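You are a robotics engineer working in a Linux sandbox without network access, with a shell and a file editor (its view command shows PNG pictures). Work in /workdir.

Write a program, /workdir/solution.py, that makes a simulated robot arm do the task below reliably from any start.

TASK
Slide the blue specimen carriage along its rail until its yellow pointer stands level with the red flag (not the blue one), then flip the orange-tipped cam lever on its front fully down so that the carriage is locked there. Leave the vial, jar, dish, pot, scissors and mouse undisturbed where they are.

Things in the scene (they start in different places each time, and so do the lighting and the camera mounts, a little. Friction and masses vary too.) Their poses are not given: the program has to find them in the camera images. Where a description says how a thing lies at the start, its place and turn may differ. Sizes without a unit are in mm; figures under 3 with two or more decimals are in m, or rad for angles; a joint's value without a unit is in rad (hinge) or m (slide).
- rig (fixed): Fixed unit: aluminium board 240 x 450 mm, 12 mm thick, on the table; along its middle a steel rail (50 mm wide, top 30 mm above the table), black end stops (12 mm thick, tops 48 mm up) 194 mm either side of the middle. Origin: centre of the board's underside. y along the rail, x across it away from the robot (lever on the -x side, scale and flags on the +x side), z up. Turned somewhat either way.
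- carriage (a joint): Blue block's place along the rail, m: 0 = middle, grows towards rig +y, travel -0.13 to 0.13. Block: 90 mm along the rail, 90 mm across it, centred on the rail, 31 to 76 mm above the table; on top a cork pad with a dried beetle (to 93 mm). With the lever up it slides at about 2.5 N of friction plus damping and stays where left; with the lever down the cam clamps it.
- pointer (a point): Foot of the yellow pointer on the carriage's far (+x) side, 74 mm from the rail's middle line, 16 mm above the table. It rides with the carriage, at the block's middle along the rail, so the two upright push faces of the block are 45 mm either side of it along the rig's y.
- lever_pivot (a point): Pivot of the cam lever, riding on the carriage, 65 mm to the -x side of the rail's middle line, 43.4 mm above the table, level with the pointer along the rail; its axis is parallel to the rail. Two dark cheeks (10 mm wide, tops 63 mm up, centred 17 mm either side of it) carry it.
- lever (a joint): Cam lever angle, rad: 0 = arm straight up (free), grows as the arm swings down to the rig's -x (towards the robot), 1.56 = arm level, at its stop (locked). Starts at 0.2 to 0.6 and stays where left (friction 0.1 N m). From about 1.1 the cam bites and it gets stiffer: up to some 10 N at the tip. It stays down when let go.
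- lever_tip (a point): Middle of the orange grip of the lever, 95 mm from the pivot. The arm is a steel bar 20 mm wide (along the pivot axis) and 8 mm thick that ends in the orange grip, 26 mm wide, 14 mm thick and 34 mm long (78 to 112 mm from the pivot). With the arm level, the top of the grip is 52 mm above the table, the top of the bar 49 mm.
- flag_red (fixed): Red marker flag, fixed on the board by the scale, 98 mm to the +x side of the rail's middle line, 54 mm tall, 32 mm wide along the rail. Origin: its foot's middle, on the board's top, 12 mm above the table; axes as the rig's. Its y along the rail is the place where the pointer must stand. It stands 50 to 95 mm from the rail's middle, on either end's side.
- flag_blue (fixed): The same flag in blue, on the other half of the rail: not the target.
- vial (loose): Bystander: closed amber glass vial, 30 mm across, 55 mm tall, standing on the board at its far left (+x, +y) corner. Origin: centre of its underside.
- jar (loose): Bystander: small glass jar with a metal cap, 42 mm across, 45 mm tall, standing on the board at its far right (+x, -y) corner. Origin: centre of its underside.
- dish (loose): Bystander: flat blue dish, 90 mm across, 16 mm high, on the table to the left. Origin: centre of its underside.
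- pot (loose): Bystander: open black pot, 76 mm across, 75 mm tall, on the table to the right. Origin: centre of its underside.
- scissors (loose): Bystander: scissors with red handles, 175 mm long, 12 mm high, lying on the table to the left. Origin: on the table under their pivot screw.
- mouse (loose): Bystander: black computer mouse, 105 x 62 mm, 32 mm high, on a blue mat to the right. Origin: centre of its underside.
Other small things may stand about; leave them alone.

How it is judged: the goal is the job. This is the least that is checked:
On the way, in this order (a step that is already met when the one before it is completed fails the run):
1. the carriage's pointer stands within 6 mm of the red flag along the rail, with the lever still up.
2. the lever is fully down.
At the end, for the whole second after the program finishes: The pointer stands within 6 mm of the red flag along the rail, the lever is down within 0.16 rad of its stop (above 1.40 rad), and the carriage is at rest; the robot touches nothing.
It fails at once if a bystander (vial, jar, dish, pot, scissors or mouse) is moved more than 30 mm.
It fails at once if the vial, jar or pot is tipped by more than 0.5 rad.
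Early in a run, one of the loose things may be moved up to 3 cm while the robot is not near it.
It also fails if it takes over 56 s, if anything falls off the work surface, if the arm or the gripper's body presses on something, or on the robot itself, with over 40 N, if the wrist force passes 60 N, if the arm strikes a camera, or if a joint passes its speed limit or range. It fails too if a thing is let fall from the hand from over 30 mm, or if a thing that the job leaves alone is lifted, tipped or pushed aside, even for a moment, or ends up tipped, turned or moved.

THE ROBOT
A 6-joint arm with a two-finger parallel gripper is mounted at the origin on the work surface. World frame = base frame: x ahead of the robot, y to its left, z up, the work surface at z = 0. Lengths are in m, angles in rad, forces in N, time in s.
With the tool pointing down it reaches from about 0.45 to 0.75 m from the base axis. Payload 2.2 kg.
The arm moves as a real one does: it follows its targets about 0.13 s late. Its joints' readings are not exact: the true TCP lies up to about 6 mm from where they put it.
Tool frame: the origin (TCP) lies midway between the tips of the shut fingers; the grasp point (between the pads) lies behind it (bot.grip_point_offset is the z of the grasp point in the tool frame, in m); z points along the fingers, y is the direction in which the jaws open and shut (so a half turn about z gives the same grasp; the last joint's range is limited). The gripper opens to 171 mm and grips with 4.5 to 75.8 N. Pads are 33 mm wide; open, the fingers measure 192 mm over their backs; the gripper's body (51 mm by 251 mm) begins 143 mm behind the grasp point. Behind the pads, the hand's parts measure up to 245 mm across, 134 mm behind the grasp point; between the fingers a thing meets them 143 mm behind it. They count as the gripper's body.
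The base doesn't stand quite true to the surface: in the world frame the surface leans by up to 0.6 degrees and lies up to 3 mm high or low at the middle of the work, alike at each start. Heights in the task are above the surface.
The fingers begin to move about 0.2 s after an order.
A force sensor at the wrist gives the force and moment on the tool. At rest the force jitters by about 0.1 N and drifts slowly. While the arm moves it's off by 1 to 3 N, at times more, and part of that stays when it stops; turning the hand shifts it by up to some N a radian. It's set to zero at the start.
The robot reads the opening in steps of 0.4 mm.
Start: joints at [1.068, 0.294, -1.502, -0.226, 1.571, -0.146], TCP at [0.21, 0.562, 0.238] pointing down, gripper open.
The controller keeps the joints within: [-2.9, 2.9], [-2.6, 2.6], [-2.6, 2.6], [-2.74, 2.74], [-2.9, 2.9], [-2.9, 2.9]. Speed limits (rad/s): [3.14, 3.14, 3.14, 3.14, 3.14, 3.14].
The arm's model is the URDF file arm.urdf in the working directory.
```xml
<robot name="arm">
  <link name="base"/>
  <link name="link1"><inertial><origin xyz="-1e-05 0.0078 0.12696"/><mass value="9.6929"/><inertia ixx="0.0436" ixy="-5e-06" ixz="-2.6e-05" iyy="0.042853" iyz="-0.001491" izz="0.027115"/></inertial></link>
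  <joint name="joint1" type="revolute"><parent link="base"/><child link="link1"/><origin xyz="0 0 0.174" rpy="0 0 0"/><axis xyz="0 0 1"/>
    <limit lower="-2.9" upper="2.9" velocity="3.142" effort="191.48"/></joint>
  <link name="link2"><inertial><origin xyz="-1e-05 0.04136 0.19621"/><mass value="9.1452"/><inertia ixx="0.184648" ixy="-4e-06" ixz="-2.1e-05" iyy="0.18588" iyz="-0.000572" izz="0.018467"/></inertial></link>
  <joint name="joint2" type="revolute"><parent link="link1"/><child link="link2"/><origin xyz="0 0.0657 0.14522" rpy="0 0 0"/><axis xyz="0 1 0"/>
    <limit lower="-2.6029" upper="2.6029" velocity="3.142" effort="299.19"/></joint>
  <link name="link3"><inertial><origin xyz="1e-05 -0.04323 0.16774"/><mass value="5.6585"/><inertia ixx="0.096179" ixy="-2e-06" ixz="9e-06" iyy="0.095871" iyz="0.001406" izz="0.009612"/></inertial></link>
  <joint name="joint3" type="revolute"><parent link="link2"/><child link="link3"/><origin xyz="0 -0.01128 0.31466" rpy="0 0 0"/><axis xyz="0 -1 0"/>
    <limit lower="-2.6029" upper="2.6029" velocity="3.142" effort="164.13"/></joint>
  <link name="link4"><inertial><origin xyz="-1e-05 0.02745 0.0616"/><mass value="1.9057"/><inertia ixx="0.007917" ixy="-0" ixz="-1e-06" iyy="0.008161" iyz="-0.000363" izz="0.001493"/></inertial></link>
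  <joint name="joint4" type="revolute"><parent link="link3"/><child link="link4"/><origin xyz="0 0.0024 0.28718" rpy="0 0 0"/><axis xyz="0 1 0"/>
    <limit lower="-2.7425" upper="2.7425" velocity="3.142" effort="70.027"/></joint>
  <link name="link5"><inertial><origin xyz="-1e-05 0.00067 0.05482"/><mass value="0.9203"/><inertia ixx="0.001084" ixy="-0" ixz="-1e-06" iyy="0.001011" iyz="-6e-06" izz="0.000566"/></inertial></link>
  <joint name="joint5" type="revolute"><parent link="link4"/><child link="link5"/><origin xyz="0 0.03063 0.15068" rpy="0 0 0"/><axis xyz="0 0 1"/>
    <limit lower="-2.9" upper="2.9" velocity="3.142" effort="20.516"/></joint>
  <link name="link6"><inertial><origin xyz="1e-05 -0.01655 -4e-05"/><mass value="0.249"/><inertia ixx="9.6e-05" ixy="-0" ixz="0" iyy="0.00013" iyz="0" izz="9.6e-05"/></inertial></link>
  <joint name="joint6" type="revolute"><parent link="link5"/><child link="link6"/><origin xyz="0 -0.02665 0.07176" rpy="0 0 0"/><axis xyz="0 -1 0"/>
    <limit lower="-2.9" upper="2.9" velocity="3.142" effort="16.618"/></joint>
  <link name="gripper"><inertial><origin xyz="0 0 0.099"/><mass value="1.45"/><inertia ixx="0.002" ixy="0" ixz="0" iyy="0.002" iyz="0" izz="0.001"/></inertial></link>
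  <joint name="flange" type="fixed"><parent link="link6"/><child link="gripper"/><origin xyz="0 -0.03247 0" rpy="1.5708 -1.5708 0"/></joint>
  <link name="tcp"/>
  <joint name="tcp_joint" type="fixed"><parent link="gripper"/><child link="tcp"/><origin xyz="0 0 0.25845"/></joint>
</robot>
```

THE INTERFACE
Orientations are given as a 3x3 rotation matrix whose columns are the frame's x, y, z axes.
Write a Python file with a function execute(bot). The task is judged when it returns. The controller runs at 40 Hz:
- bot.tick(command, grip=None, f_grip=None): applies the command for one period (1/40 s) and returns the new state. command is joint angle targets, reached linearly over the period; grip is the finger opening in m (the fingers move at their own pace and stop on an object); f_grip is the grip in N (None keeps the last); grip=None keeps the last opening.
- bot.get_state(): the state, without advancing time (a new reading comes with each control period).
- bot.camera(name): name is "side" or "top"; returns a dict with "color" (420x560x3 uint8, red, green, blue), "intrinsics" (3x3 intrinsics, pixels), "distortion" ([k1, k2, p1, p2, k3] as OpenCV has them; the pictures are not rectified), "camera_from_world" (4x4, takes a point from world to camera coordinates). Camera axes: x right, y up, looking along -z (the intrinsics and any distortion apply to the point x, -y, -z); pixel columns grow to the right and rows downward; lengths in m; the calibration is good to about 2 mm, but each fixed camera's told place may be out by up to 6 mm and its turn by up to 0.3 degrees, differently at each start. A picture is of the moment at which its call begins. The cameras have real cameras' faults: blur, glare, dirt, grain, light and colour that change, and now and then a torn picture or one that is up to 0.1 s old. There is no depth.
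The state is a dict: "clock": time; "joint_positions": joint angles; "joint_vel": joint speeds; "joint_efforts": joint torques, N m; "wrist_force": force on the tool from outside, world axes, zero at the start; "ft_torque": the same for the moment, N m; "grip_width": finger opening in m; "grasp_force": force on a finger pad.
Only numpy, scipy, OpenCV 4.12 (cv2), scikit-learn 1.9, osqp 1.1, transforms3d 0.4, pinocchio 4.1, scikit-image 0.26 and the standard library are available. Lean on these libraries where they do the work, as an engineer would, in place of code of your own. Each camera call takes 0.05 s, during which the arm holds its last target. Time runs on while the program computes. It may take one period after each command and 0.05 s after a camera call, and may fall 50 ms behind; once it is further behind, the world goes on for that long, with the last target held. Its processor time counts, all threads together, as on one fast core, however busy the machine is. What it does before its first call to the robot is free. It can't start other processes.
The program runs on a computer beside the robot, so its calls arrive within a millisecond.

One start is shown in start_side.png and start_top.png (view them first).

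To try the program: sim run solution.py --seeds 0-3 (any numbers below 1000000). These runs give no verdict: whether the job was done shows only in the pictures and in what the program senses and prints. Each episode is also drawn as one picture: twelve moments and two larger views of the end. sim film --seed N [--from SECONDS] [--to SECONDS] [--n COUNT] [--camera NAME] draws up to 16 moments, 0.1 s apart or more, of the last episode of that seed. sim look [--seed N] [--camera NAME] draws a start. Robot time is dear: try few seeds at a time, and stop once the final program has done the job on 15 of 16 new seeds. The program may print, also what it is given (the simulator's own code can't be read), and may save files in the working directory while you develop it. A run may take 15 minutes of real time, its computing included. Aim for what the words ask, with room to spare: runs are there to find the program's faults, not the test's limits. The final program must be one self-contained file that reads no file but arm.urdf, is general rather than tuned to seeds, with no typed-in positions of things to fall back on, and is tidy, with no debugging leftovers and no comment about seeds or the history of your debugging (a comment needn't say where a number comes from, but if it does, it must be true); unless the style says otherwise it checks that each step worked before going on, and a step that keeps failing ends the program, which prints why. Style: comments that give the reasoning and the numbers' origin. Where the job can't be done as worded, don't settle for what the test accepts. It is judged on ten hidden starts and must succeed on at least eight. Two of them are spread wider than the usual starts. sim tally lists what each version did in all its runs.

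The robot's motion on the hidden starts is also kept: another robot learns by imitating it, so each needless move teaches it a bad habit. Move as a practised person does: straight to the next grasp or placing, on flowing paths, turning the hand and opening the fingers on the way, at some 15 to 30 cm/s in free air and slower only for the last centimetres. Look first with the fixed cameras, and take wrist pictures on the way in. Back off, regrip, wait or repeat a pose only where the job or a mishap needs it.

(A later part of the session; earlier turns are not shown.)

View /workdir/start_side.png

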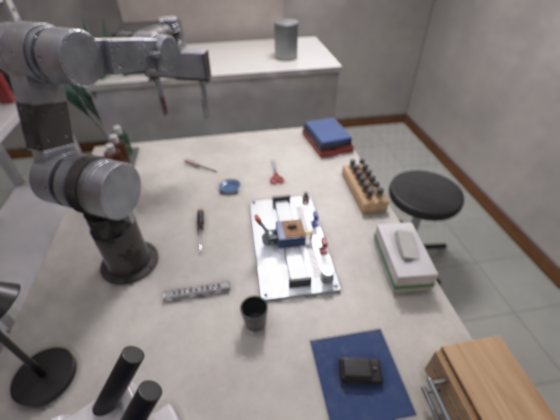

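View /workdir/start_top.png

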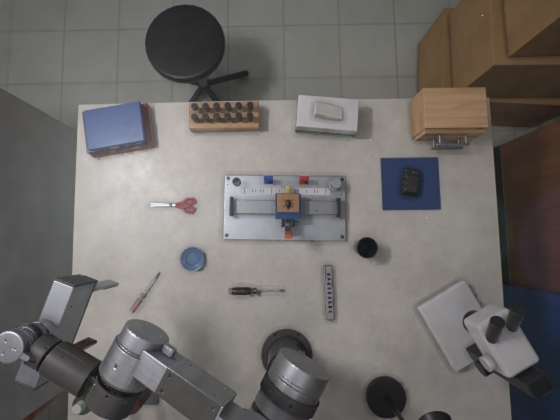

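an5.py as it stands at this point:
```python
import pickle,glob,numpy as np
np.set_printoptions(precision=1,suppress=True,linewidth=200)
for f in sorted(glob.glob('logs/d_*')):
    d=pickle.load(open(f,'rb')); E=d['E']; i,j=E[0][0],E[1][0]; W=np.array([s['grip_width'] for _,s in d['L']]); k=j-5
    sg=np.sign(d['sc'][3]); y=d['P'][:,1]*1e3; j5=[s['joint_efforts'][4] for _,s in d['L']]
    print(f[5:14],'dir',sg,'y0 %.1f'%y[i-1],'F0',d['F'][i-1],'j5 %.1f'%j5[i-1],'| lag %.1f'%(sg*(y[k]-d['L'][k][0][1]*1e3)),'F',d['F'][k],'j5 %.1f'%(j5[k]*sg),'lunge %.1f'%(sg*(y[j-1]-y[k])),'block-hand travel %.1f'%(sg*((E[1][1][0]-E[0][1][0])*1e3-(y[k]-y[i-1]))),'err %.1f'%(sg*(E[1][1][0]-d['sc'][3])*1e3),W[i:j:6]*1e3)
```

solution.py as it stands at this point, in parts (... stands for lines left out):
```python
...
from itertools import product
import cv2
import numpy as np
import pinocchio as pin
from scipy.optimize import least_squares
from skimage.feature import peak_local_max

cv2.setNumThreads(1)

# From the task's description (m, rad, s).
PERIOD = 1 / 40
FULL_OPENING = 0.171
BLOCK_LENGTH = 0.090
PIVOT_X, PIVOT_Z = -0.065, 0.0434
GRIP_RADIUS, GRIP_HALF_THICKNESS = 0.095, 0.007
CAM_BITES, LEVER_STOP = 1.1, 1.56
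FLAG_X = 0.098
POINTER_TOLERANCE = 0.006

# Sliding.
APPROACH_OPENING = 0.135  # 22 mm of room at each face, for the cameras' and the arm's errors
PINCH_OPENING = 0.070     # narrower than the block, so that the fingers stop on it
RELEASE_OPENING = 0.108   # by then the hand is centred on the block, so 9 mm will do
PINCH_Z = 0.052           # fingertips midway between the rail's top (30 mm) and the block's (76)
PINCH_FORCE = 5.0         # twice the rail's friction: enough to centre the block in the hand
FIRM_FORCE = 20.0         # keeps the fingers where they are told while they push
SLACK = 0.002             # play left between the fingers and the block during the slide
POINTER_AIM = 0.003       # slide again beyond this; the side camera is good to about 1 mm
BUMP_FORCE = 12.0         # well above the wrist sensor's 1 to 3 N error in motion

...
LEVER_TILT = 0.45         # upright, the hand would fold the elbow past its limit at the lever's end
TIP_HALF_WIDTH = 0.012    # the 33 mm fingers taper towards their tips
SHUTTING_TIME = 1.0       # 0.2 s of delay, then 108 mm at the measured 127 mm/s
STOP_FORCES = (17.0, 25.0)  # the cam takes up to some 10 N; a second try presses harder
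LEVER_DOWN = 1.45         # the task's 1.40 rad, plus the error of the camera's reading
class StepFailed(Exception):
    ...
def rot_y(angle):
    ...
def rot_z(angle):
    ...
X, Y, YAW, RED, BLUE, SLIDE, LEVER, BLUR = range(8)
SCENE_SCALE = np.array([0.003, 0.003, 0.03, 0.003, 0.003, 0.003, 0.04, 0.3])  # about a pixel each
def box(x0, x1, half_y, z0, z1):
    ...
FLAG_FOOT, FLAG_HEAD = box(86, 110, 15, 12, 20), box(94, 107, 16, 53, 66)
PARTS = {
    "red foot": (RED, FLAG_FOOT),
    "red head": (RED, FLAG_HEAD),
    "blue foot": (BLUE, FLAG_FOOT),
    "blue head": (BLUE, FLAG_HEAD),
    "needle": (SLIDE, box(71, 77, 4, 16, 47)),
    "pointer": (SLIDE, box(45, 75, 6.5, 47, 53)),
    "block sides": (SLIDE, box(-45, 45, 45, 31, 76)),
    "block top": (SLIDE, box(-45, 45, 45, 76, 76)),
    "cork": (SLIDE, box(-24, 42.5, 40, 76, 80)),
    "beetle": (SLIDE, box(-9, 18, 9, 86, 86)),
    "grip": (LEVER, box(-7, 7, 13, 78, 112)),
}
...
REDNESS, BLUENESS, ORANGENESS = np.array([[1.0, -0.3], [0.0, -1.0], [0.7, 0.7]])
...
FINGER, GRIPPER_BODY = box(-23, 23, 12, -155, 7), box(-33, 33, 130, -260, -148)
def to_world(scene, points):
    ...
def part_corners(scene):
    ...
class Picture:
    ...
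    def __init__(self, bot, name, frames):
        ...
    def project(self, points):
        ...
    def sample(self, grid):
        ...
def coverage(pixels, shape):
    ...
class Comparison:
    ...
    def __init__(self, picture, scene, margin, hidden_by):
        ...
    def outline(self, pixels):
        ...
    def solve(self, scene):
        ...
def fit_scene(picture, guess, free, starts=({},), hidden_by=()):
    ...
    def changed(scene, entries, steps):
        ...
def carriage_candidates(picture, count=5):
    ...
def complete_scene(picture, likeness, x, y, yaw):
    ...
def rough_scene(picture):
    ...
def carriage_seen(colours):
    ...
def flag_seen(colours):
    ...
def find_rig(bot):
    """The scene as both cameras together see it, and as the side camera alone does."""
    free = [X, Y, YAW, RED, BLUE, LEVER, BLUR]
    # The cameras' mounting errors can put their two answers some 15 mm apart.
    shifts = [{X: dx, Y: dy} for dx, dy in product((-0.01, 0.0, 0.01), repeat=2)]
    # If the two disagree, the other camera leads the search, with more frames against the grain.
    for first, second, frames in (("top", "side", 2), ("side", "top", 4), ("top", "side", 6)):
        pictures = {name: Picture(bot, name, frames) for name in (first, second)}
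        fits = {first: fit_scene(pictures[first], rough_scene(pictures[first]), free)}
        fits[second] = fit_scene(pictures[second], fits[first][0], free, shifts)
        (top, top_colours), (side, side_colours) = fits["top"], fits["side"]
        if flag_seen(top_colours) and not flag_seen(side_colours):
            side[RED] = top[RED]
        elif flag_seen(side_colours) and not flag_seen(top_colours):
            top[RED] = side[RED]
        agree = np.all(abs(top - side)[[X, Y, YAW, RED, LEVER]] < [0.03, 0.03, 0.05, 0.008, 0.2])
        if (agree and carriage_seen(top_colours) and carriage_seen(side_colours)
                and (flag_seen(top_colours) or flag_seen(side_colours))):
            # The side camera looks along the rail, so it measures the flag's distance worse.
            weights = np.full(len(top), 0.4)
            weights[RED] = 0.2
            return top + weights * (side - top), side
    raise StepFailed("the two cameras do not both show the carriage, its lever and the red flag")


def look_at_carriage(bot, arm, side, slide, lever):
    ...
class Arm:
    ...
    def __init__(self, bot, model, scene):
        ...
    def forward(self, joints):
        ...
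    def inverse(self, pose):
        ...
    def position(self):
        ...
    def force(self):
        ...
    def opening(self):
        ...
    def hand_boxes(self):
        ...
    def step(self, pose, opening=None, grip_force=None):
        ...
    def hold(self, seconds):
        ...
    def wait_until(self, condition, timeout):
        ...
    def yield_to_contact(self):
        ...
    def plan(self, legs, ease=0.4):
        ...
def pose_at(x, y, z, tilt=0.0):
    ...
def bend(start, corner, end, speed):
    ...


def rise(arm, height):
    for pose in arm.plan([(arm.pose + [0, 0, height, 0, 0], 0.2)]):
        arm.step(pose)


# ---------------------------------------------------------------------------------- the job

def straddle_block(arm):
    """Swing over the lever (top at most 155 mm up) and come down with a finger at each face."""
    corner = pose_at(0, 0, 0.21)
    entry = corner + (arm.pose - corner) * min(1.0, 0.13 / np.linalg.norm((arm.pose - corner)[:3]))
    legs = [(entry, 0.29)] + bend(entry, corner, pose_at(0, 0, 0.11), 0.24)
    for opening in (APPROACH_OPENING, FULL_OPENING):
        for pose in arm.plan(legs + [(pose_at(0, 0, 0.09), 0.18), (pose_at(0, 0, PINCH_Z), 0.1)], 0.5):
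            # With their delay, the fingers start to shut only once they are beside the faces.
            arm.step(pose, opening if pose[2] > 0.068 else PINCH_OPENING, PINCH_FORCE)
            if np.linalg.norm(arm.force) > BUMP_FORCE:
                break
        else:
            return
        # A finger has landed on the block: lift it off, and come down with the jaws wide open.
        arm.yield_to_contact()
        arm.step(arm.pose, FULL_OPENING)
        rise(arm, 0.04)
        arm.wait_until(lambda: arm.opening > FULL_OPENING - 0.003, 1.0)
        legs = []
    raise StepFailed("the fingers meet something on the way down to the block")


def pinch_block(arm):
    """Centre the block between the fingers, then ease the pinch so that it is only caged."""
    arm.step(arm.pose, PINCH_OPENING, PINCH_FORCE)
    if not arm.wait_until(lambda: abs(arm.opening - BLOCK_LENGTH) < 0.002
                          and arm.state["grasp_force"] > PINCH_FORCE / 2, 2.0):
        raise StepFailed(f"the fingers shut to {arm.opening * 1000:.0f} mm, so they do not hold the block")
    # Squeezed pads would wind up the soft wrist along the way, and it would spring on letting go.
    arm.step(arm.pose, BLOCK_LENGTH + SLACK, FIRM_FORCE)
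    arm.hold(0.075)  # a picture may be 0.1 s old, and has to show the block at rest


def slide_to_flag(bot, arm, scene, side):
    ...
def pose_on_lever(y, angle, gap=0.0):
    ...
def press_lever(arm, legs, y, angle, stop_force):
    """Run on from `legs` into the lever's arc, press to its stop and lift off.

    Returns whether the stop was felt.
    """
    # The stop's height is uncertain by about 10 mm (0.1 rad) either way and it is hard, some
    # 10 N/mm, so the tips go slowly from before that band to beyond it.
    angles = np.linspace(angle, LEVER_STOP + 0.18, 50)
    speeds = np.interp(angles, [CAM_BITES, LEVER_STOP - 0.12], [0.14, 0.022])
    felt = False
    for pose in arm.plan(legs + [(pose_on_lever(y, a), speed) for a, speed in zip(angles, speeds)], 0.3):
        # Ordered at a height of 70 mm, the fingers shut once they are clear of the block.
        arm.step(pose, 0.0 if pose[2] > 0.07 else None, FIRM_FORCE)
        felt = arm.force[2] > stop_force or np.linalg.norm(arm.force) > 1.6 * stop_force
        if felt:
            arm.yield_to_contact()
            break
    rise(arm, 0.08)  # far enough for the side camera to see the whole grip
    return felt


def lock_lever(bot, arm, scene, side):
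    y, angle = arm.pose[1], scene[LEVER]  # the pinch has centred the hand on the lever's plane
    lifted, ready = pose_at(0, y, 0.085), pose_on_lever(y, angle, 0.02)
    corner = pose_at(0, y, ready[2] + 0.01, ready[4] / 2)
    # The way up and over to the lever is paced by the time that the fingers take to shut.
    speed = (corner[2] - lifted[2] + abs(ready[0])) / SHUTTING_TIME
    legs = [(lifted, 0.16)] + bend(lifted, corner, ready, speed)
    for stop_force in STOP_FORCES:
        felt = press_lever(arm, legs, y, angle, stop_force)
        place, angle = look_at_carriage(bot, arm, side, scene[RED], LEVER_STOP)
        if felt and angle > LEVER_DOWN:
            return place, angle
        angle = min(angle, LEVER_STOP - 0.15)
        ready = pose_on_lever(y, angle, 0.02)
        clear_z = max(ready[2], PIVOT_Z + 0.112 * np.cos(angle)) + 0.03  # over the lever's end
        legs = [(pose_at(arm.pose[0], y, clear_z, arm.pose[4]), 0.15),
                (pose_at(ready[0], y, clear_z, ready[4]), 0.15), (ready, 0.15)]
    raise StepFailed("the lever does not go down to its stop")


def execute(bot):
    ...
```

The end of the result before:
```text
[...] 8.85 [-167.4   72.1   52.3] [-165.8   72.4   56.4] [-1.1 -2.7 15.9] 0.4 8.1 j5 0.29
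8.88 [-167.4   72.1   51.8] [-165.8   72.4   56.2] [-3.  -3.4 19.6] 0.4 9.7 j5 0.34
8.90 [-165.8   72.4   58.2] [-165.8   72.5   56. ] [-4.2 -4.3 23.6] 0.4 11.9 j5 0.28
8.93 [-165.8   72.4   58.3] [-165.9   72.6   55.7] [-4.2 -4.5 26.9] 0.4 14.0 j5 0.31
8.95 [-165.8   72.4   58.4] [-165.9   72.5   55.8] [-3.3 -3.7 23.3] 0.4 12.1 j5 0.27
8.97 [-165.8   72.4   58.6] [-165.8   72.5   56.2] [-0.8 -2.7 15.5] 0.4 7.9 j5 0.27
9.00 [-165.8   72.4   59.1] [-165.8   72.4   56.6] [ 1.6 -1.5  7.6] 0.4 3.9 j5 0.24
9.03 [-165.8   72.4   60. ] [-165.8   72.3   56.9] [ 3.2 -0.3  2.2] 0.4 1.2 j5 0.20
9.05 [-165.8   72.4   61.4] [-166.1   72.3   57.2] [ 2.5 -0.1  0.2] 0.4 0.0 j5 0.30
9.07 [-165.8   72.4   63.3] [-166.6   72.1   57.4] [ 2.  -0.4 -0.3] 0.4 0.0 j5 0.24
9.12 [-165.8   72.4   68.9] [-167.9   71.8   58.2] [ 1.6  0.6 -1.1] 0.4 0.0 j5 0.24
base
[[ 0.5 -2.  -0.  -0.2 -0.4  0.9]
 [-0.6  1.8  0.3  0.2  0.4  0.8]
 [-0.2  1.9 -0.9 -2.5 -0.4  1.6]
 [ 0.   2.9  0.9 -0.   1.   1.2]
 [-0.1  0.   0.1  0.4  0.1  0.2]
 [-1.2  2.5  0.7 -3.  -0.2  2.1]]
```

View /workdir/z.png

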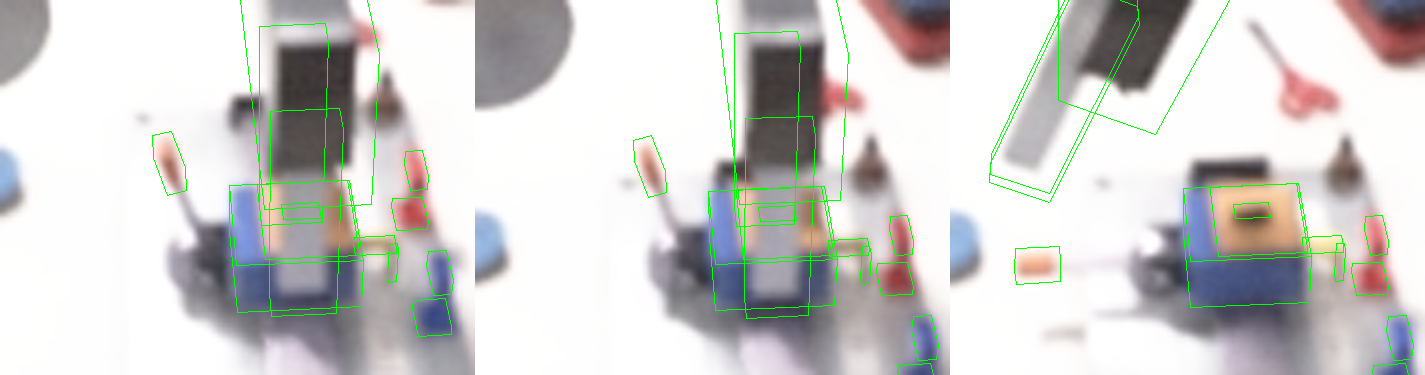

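```bash
cd /workdir; python3 - <<'E'
s=open('solution.py').read()
def R(a,b):
    global s
    assert s.count(a)==1,a
    s=s.replace(a,b)
i=s.index("    for opening in (APPROACH_OPENING, FULL_OPENING)"); j=s.index("def pinch_block")
s=s[:i]+'''    for pose in arm.plan(legs + [(pose_at(0, 0, 0.09), 0.18), (pose_at(0, 0, PINCH_Z), 0.1)], 0.5):
        # Ordered at a height of 76 mm, the fingers start to shut as they pass the block's top.
        arm.step(pose, APPROACH_OPENING if pose[2] > 0.076 else PINCH_OPENING, PINCH_FORCE)
        if np.linalg.norm(arm.force) > BUMP_FORCE:
            arm.yield_to_contact()
            raise StepFailed("the fingers meet something on the way to the block")


'''+s[j:]
R("FULL_OPENING = 0.171\n","")
R("APPROACH_OPENING = 0.135  # 22 mm","APPROACH_OPENING = 0.144  # 27 mm")
R("    rise(arm, 0.08)  # far enough for the side camera to see the whole grip\n",'''    # Lift far enough for the side camera to see the whole grip.
    for pose in arm.plan([(arm.pose + [0, 0, 0.08, 0, 0], 0.2)]):
        arm.step(pose)
''')
i=s.index("def rise("); j=s.index("# ---------------------------------------------------------------------------------- the job")
s=s[:i]+s[j:]
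R("midway between the rail's top","about midway between the rail's top")
R("            # The side camera looks along the rail, so it measures the flag's distance worse.\n","            # The slanting side camera counts a little less, and less again for the flag's\n            # distance, which lies along its line of sight.\n")
R("        agree = np.all(","        # Agreement within a few times what the cameras' mounting and the fits' errors allow.\n        agree = np.all(")
R("# over the lever's end","# the lever is 112 mm long")
R("        angle = min(angle, LEVER_STOP - 0.15)\n","        # Not down yet: go back over the lever's end and take it up where it stands.\n        angle = min(angle, LEVER_STOP - 0.15)\n")
open('solution.py','w').write(s)
E
python3 -m pyflakes solution.py 2>/dev/null; awk 'length>110' solution.py; rm -f pics/*; sim run solution.py --seeds 100-103; sim run solution.py --seeds 104-107
```

```text
seed 100: ran (10.52 s, 0.24 s of it while the program computed)
  peaks (forces smoothed over 0.04 s; joint_speed as a share of its limit): {'wrist_N': 24.51, 'joint_speed': 0.25}
  printed:
    Locked: pointer +0.1 mm from the red flag, lever at 1.56 rad.
seed 101: ran (10.76 s, 0.13 s of it while the program computed)
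  peaks (forces smoothed over 0.04 s; joint_speed as a share of its limit): {'wrist_N': 23.29, 'joint_speed': 0.3}
  printed:
    Locked: pointer +0.3 mm from the red flag, lever at 1.56 rad.
seed 102: ran (11.08 s, 0.53 s of it while the program computed)
  peaks (forces smoothed over 0.04 s; joint_speed as a share of its limit): {'wrist_N': 26.61, 'joint_speed': 0.24}
  printed:
    Locked: pointer +0.6 mm from the red flag, lever at 1.55 rad.
seed 103: ran (10.42 s, 0.17 s of it while the program computed)
  peaks (forces smoothed over 0.04 s; joint_speed as a share of its limit): {'wrist_N': 25.9, 'joint_speed': 0.22}
  printed:
    Locked: pointer +1.0 mm from the red flag, lever at 1.57 rad.
seed 100 drawn, picture: /workdir/pics/film_45_100.png
seed 101 drawn, picture: /workdir/pics/film_45_101.png
seed 102 drawn, picture: /workdir/pics/film_45_102.png
seed 103 drawn, picture: /workdir/pics/film_45_103.png
4 run
seed 104: ran (11.11 s, 0.33 s of it while the program computed)
  peaks (forces smoothed over 0.04 s; joint_speed as a share of its limit): {'wrist_N': 22.37, 'joint_speed': 0.24}
  printed:
    Locked: pointer +0.7 mm from the red flag, lever at 1.55 rad.
seed 105: ran (11.12 s, 0.27 s of it while the program computed)
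  peaks (forces smoothed over 0.04 s; joint_speed as a share of its limit): {'wrist_N': 28.07, 'joint_speed': 0.22}
  printed:
    Locked: pointer -0.4 mm from the red flag, lever at 1.53 rad.
seed 106: ran (10.91 s, 0.16 s of it while the program computed)
  peaks (forces smoothed over 0.04 s; joint_speed as a share of its limit): {'wrist_N': 23.14, 'joint_speed': 0.31}
  printed:
    Locked: pointer -1.5 mm from the red flag, lever at 1.55 rad.
seed 107: ran (11.08 s, 0.28 s of it while the program computed)
  peaks (forces smoothed over 0.04 s; joint_speed as a share of its limit): {'wrist_N': 24.19, 'joint_speed': 0.21}
  printed:
    Locked: pointer -1.2 mm from the red flag, lever at 1.55 rad.
seed 104 drawn, picture: /workdir/pics/film_49_104.png
seed 105 drawn, picture: /workdir/pics/film_49_105.png
seed 106 drawn, picture: /workdir/pics/film_49_106.png
seed 107 drawn, picture: /workdir/pics/film_49_107.png
4 run
```

View /workdir/pics/film_49_106.png

```bash
cd /workdir; sim run solution.py --seeds 108-111 | grep -v drawn; sim run solution.py --seeds 112-115 | grep -v drawn; python3 - <<'E'
import cv2,glob,numpy as np
fs=sorted(glob.glob('pics/film_*'),key=lambda f:int(f.split('_')[-1][:-4]))
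ims=[]
for f in fs:
    im=cv2.resize(cv2.imread(f)[810:1060,790:1020],None,fx=2,fy=2,interpolation=2); cv2.putText(im,f.split('_')[-1][:-4],(5,25),0,.8,(0,0,255),2); ims.append(im)
cv2.imwrite('z.png',np.vstack([np.hstack(ims[i:i+4]) for i in range(0,16,4)]))
E
sim tally solution.py
```

View /workdir/z.png

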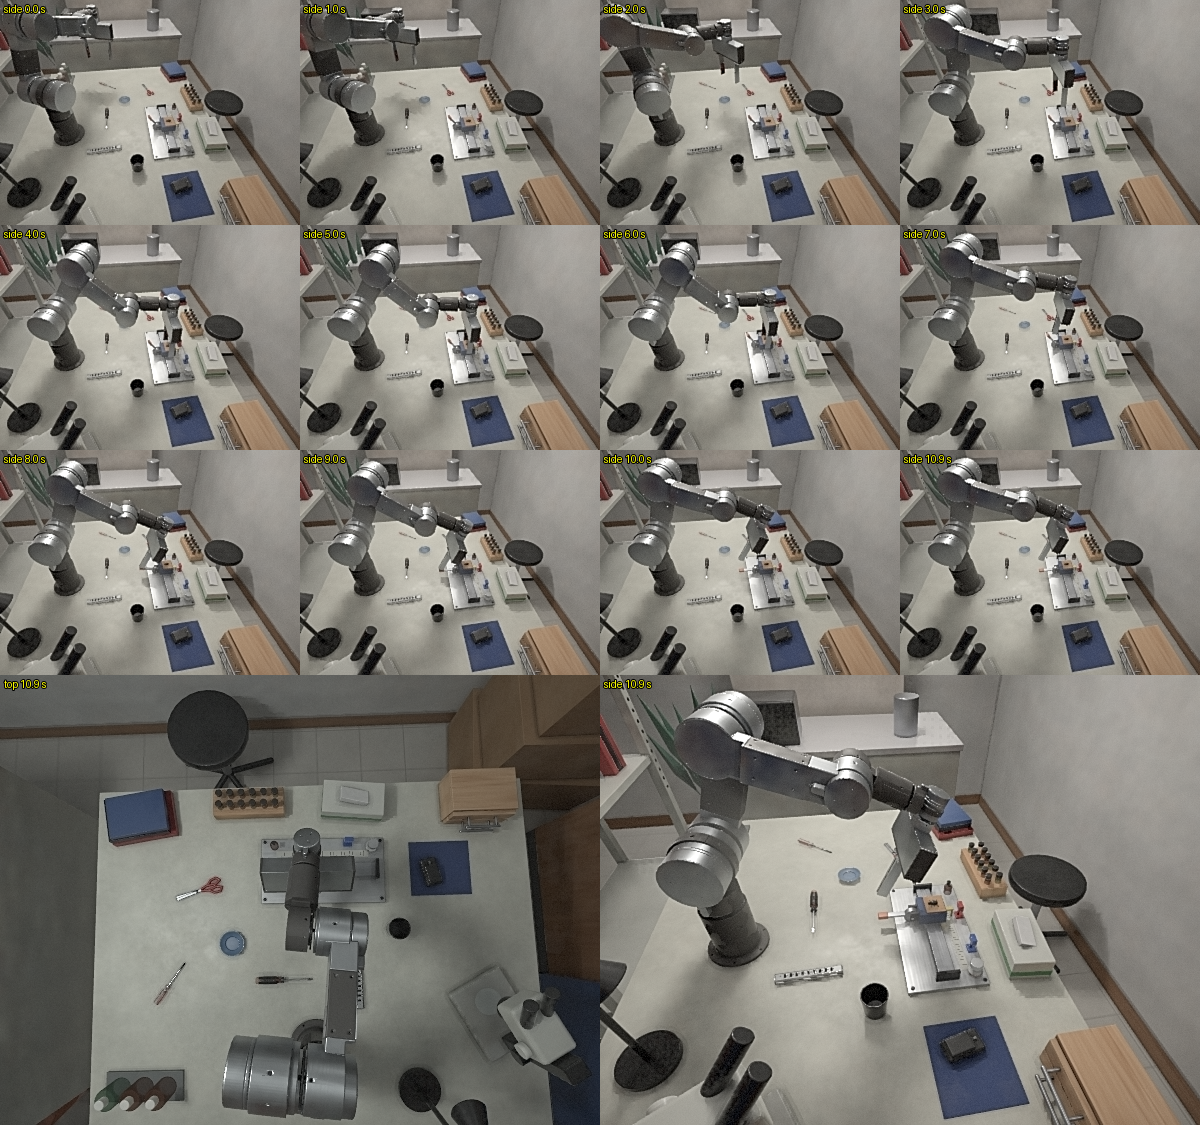

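```text
seed 108: ran (10.84 s, 0.57 s of it while the program computed)
  peaks (forces smoothed over 0.04 s; joint_speed as a share of its limit): {'wrist_N': 24.82, 'joint_speed': 0.23}
  printed:
    Locked: pointer -0.5 mm from the red flag, lever at 1.52 rad.
seed 109: ran (10.68 s, 0.61 s of it while the program computed)
  peaks (forces smoothed over 0.04 s; joint_speed as a share of its limit): {'wrist_N': 25.01, 'joint_speed': 0.24}
  printed:
    Locked: pointer -0.1 mm from the red flag, lever at 1.56 rad.
seed 110: ran (11.06 s, 0.36 s of it while the program computed)
  peaks (forces smoothed over 0.04 s; joint_speed as a share of its limit): {'wrist_N': 25.15, 'joint_speed': 0.33}
  printed:
    Locked: pointer +0.2 mm from the red flag, lever at 1.57 rad.
seed 111: ran (11.23 s, 0.46 s of it while the program computed)
  peaks (forces smoothed over 0.04 s; joint_speed as a share of its limit): {'wrist_N': 22.9, 'joint_speed': 0.24}
  printed:
    Locked: pointer +0.8 mm from the red flag, lever at 1.60 rad.
4 run
seed 112: ran (10.65 s, 0.3 s of it while the program computed)
  peaks (forces smoothed over 0.04 s; joint_speed as a share of its limit): {'wrist_N': 24.03, 'joint_speed': 0.22}
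  printed:
    Locked: pointer -0.2 mm from the red flag, lever at 1.55 rad.
seed 113: ran (10.81 s, 0.16 s of it while the program computed)
  peaks (forces smoothed over 0.04 s; joint_speed as a share of its limit): {'wrist_N': 26.07, 'joint_speed': 0.33}
  printed:
    Locked: pointer -1.2 mm from the red flag, lever at 1.54 rad.
seed 114: ran (12.44 s, 0.34 s of it while the program computed)
  peaks (forces smoothed over 0.04 s; joint_speed as a share of its limit): {'wrist_N': 23.29, 'joint_speed': 0.32}
  printed:
    Locked: pointer -4.8 mm from the red flag, lever at 1.50 rad.
seed 115: ran (11.19 s, 0.34 s of it while the program computed)
  peaks (forces smoothed over 0.04 s; joint_speed as a share of its limit): {'wrist_N': 22.42, 'joint_speed': 0.21}
  printed:
    Locked: pointer +0.7 mm from the red flag, lever at 1.53 rad.
4 run
version 1, grab.py: 2 runs, on seeds 0-1; peak wrist force 0 N, highest fall 0 mm, largest shift of a thing to be left alone 0 mm
version 2, grab.py: 18 runs, on seeds 2-19; peak wrist force 0 N, highest fall 0 mm, largest shift of a thing to be left alone 0 mm
version 3, exp1.py: 1 runs, on seeds 2; peak wrist force 36 N, highest fall 0 mm, largest shift of a thing to be left alone 0 mm
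version 4, dev.py: 18 runs, on seeds 0-5,9-12,14-15,19; peak wrist force 31 N, highest fall 0 mm, largest shift of a thing to be left alone 0 mm
version 5, fault1.py: 1 runs, on seeds 12; peak wrist force 27 N, highest fall 0 mm, largest shift of a thing to be left alone 0 mm
version 6, fault1.py: 1 runs, on seeds 12; peak wrist force 67 N, highest fall 0 mm, largest shift of a thing to be left alone 0 mm
version 7, solution.py as it stands: 16 runs, on seeds 100-115; peak wrist force 28 N, highest fall 0 mm, largest shift of a thing to be left alone 0 mm
```

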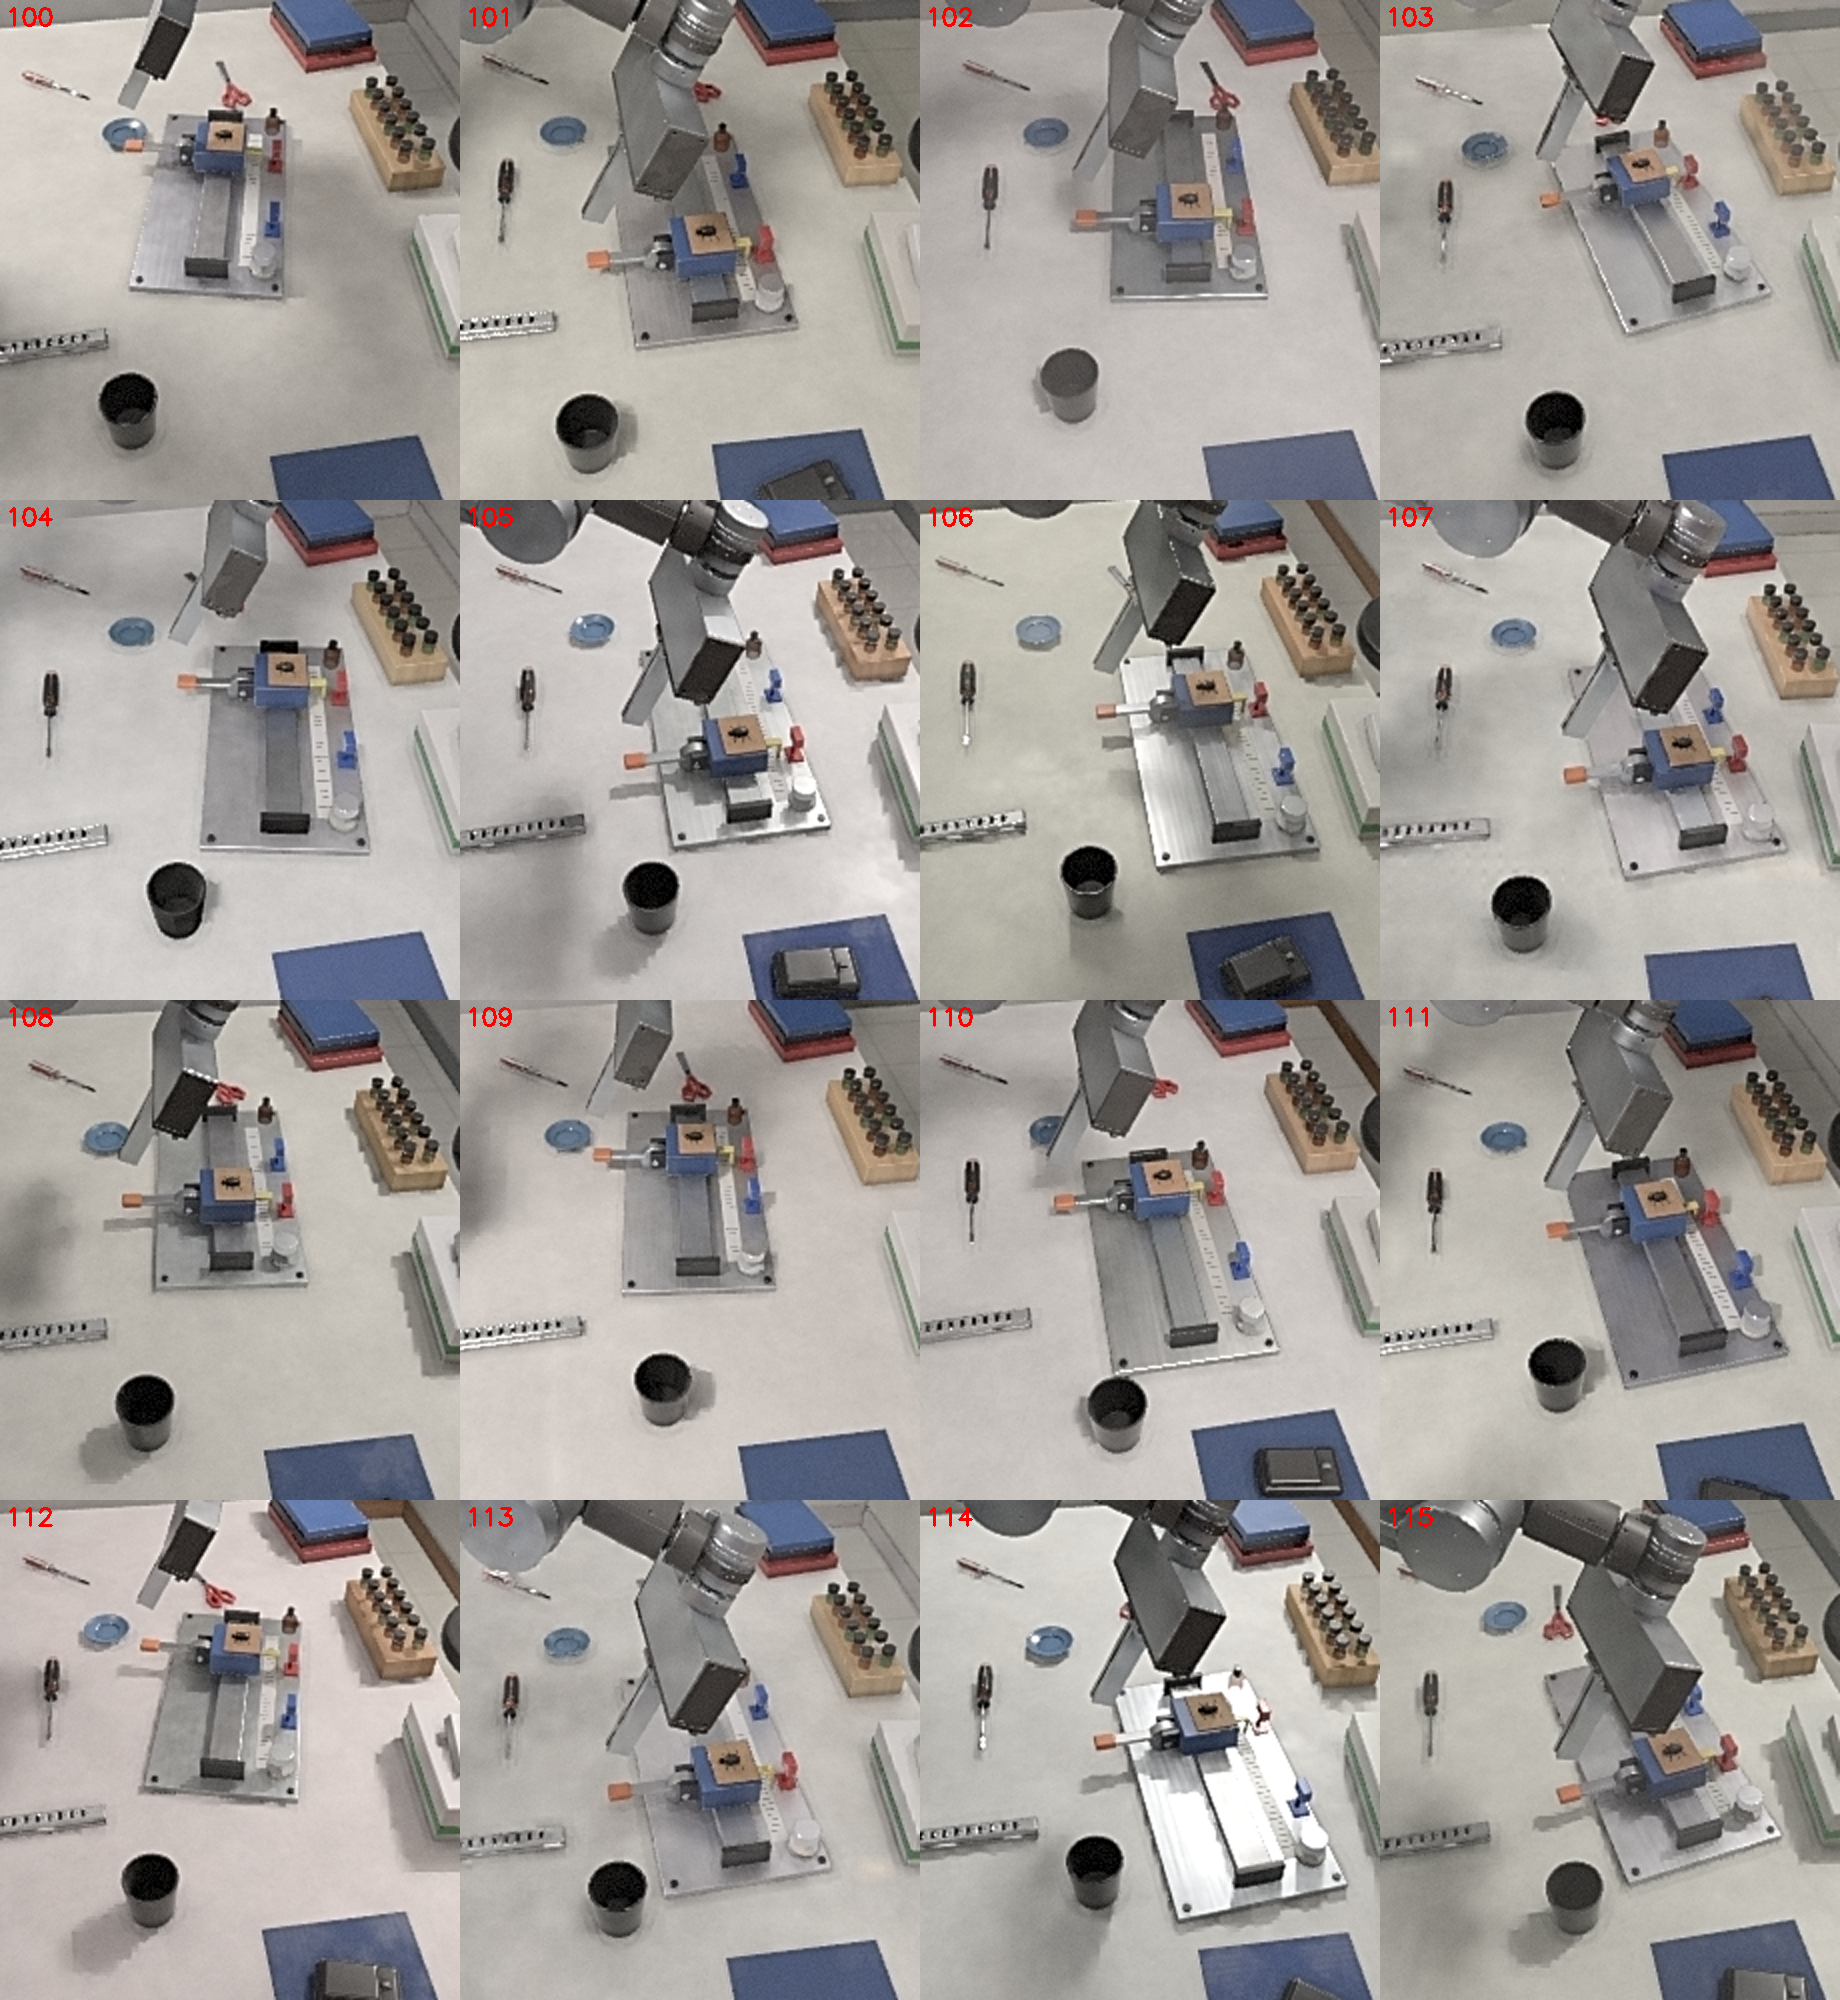

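```bash
cd /workdir; mv logs/d_* old/; sim run dev.py --seeds 114 | grep -v drawn; python3 an4.py logs/d_*; python3 an5.py
```

View /workdir/z.png

```text
seed 114: ran (14.64 s, 0.39 s of it while the program computed)
  peaks (forces smoothed over 0.04 s; joint_speed as a share of its limit): {'wrist_N': 23.29, 'joint_speed': 0.32}
  printed:
    Locked: pointer -4.8 mm from the red flag, lever at 1.50 rad.
    T 11.1 flag 71.3 lever0 0.57 yaw 0.11 looks [('2.6', '0.57', 'y -0.2'), ('74.8', '0.58', 'y 70.4'), ('75.2', '0.58', 'y 68.9'), ('71.3', '0.57', 'y 62.6'), ('66.5', '1.50', 'y 64.0')] TOP err -5.3 lever 1.60
    stop at [-166.3   63.6   55.5] F [-2.3  1.6 25.7]
1 run
logs/d_596_-85.pkl flag 71.3 side 71.3
   169 2.6 0.57 {'pointer': [-0.05, -0.03], 'block sides': [-0.03, -0.06], 'block top': [-0.04, -0.11], 'cork': [0.07, 0.09], 'grip': [0.13, 0.08]}
   215 74.8 0.58 {'pointer': [0.02, 0.08], 'block sides': [-0.02, -0.06], 'block top': [-0.04, -0.1], 'cork': [0.08, 0.11], 'grip': [0.14, 0.09]}
   235 75.6 0.57 {'pointer': [0.01, 0.09], 'block sides': [-0.03, -0.06], 'block top': [-0.04, -0.1], 'cork': [0.07, 0.08], 'grip': [0.14, 0.09]}
   264 71.3 0.57 {'pointer': [0.01, 0.05], 'block sides': [-0.03, -0.06], 'block top': [-0.04, -0.1], 'cork': [0.07, 0.09], 'grip': [0.15, 0.1]}
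   414 66.5 1.50 {'pointer': [0.01, 0.04], 'block sides': [-0.04, -0.08], 'block top': [-0.07, -0.19], 'cork': [0.1, 0.13], 'grip': [0.26, 0.21]}
d_596_-85 dir 1.0 y0 -0.2 F0 [-1.3 -0.6  2.5] j5 -0.4 | lag -0.4 F [ 1.3 -2.8 -1.2] j5 0.6 lunge 1.4 block-hand travel 3.0 err 3.5 [90.  91.8 92.2 92.2 92.2 92.2 92.2 92.9]
```

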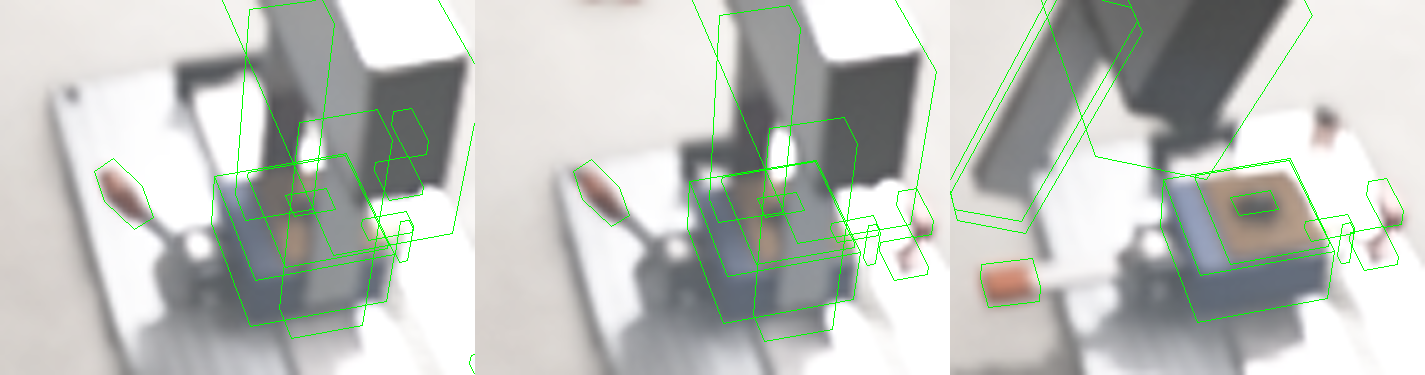

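```bash
cd /workdir; cat > an6.py <<'E'
import pickle,glob,numpy as np,solution as S
np.set_printoptions(precision=1,suppress=True,linewidth=220)
class B:
    def __init__(s,c): s.c=c
    def camera(s,n): return s.c
out=[]
for f in sorted(glob.glob('logs/d_*')+glob.glob('old/d_*')):
    d=pickle.load(open(f,'rb')); E=d['E']; sc,side=d['sc'],d['side']; g=(sc-.4*side)/.6; g[3]=g[5]=sc[3]; g[6]=1.56
    r,_=S.fit_scene(S.Picture(B(d['end']),'top',1),g,[0,1,2,3,4,6]); T=(r[5]-r[3])*1e3
    W=np.array([s['grip_width'] for _,s in d['L']])*1e3; G=np.array([s['grasp_force'] for _,s in d['L']]); y=d['P'][:,1]*1e3; F=d['F']
    kk=F[:,2].argmax(); js=[e[0] for e in E if e[0]<kk]; j=js[-1]; k=j-5; slack=W[k]>91.2; sg=np.sign(d['L'][k][0][1]-d['L'][js[-2]-1][0][1])
    truth=y[k]-sg*slack*1-(sc[3]*1e3+T); vis=y[E[0][0]-1]-E[0][1][0]*1e3
    c=np.argmax(G>.2); e=np.argmax(W<91); base=F[c-4:c-1,1].mean()
    print(f[-13:-4],'%d slack %d T %.1f truth %.1f vis %.1f'%(len(js),slack,T,truth,vis),'W',W[c-1:e+1],'G',G[c-1:e+1],'Fy',F[c-1:e+1,1]-base,'y',y[c-1:e+1])
E
python3 an6.py
```

```text
d_596_-85 4 slack 1 T -5.3 truth -0.4 vis -2.8 W [92.5 90.4] G [0.  2.3] Fy [-0.1  2.9] y [-0.6 -0.2]
d_512_-98 2 slack 0 T 1.7 truth -2.7 vis -2.5 W [99.4 96.1 92.9 90. ] G [0.  4.1 1.8 9.2] Fy [-0.  -0.1 -4.3 -4. ] y [-0.2 -0.4 -1.2 -1.5]
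/d_512_78 2 slack 1 T 0.0 truth -4.4 vis -4.1 W [96.1 92.9 90.4] G [0.  1.3 9.4] Fy [-2.3 -4.6 -6.7] y [-0.6 -1.6 -2. ]
d_522_203 4 slack 0 T 1.3 truth -6.0 vis -5.1 W [102.2  99.4  96.1  92.9  90.4] G [0.  1.7 1.2 1.3 9.4] Fy [ 0.  -3.7 -5.3 -5.2 -4.1] y [-0.3 -1.  -1.7 -1.9 -1.7]
/d_522_81 2 slack 0 T -0.7 truth -4.7 vis -4.2 W [99.4 96.1 92.9 90. ] G [0.  0.9 0.5 8.8] Fy [ 0.1 -4.2 -4.1 -6.3] y [-0.5 -1.4 -2.1 -2.4]
d_541_-66 2 slack 0 T -0.1 truth -6.1 vis -8.2 W [102.2  99.4  96.1  92.9  90.4] G [0.  0.6 1.5 1.5 9.6] Fy [-0.  -5.  -3.9 -5.6 -7.9] y [-0.3 -1.4 -2.  -2.4 -2.2]
d_543_167 2 slack 0 T -0.5 truth -6.4 vis -8.3 W [102.2  99.4  96.1  92.9  90. ] G [0.  2.  0.6 0.7 9. ] Fy [-0.  -3.6 -4.1 -5.3 -6.5] y [-0.6 -1.6 -2.1 -2.5 -2.3]
d_556_-48 2 slack 0 T 0.2 truth 3.0 vis 1.9 W [92.9 90. ] G [0.1 9.1] Fy [2.7 6.2] y [-0.1  0.7]
/d_569_90 4 slack 0 T 0.1 truth -4.0 vis -4.8 W [99.4 96.1 92.9 90.4] G [0.  1.6 0.9 9.5] Fy [ 0.1 -2.2 -5.  -6. ] y [-0.3 -0.8 -1.7 -2. ]
d_575_123 2 slack 1 T 2.9 truth -5.2 vis -2.5 W [99.4 96.1 92.9 90. ] G [0.  1.6 0.7 9.2] Fy [ 0.1 -3.2 -5.1 -7.6] y [-0.3 -1.3 -2.1 -2.2]
/d_590_63 2 slack 0 T 2.6 truth -4.8 vis -3.9 W [99.4 96.1 92.9 90. ] G [0.  3.1 0.9 9. ] Fy [-0.3 -1.6 -5.2 -6.6] y [-0.4 -1.  -1.8 -2.1]
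/d_594_-2 2 slack 0 T -2.1 truth -6.8 vis -9.9 W [102.6  99.4  96.1  92.9  90. ] G [0.1 0.6 0.5 0.8 8.7] Fy [-3.1 -5.1 -5.6 -6.2 -6.9] y [-0.9 -1.9 -2.5 -2.7 -2.4]
/d_607_-5 2 slack 1 T 0.9 truth -8.5 vis -8.0 W [108.7 105.5 102.6  99.4  96.1  92.9  90. ] G [0.  3.4 0.7 0.9 1.  0.9 9.4] Fy [-0.1  2.6 -5.3 -4.9 -6.  -6.2 -6.1] y [-0.5 -0.7 -1.8 -2.4 -2.7 -2.6 -2.1]
d_614_-26 2 slack 1 T 0.0 truth -1.0 vis -1.4 W [96.1 92.9 90.4] G [0.  2.  9.6] Fy [ 0.   2.9 -7.2] y [-0.4 -0.4 -1.4]
```

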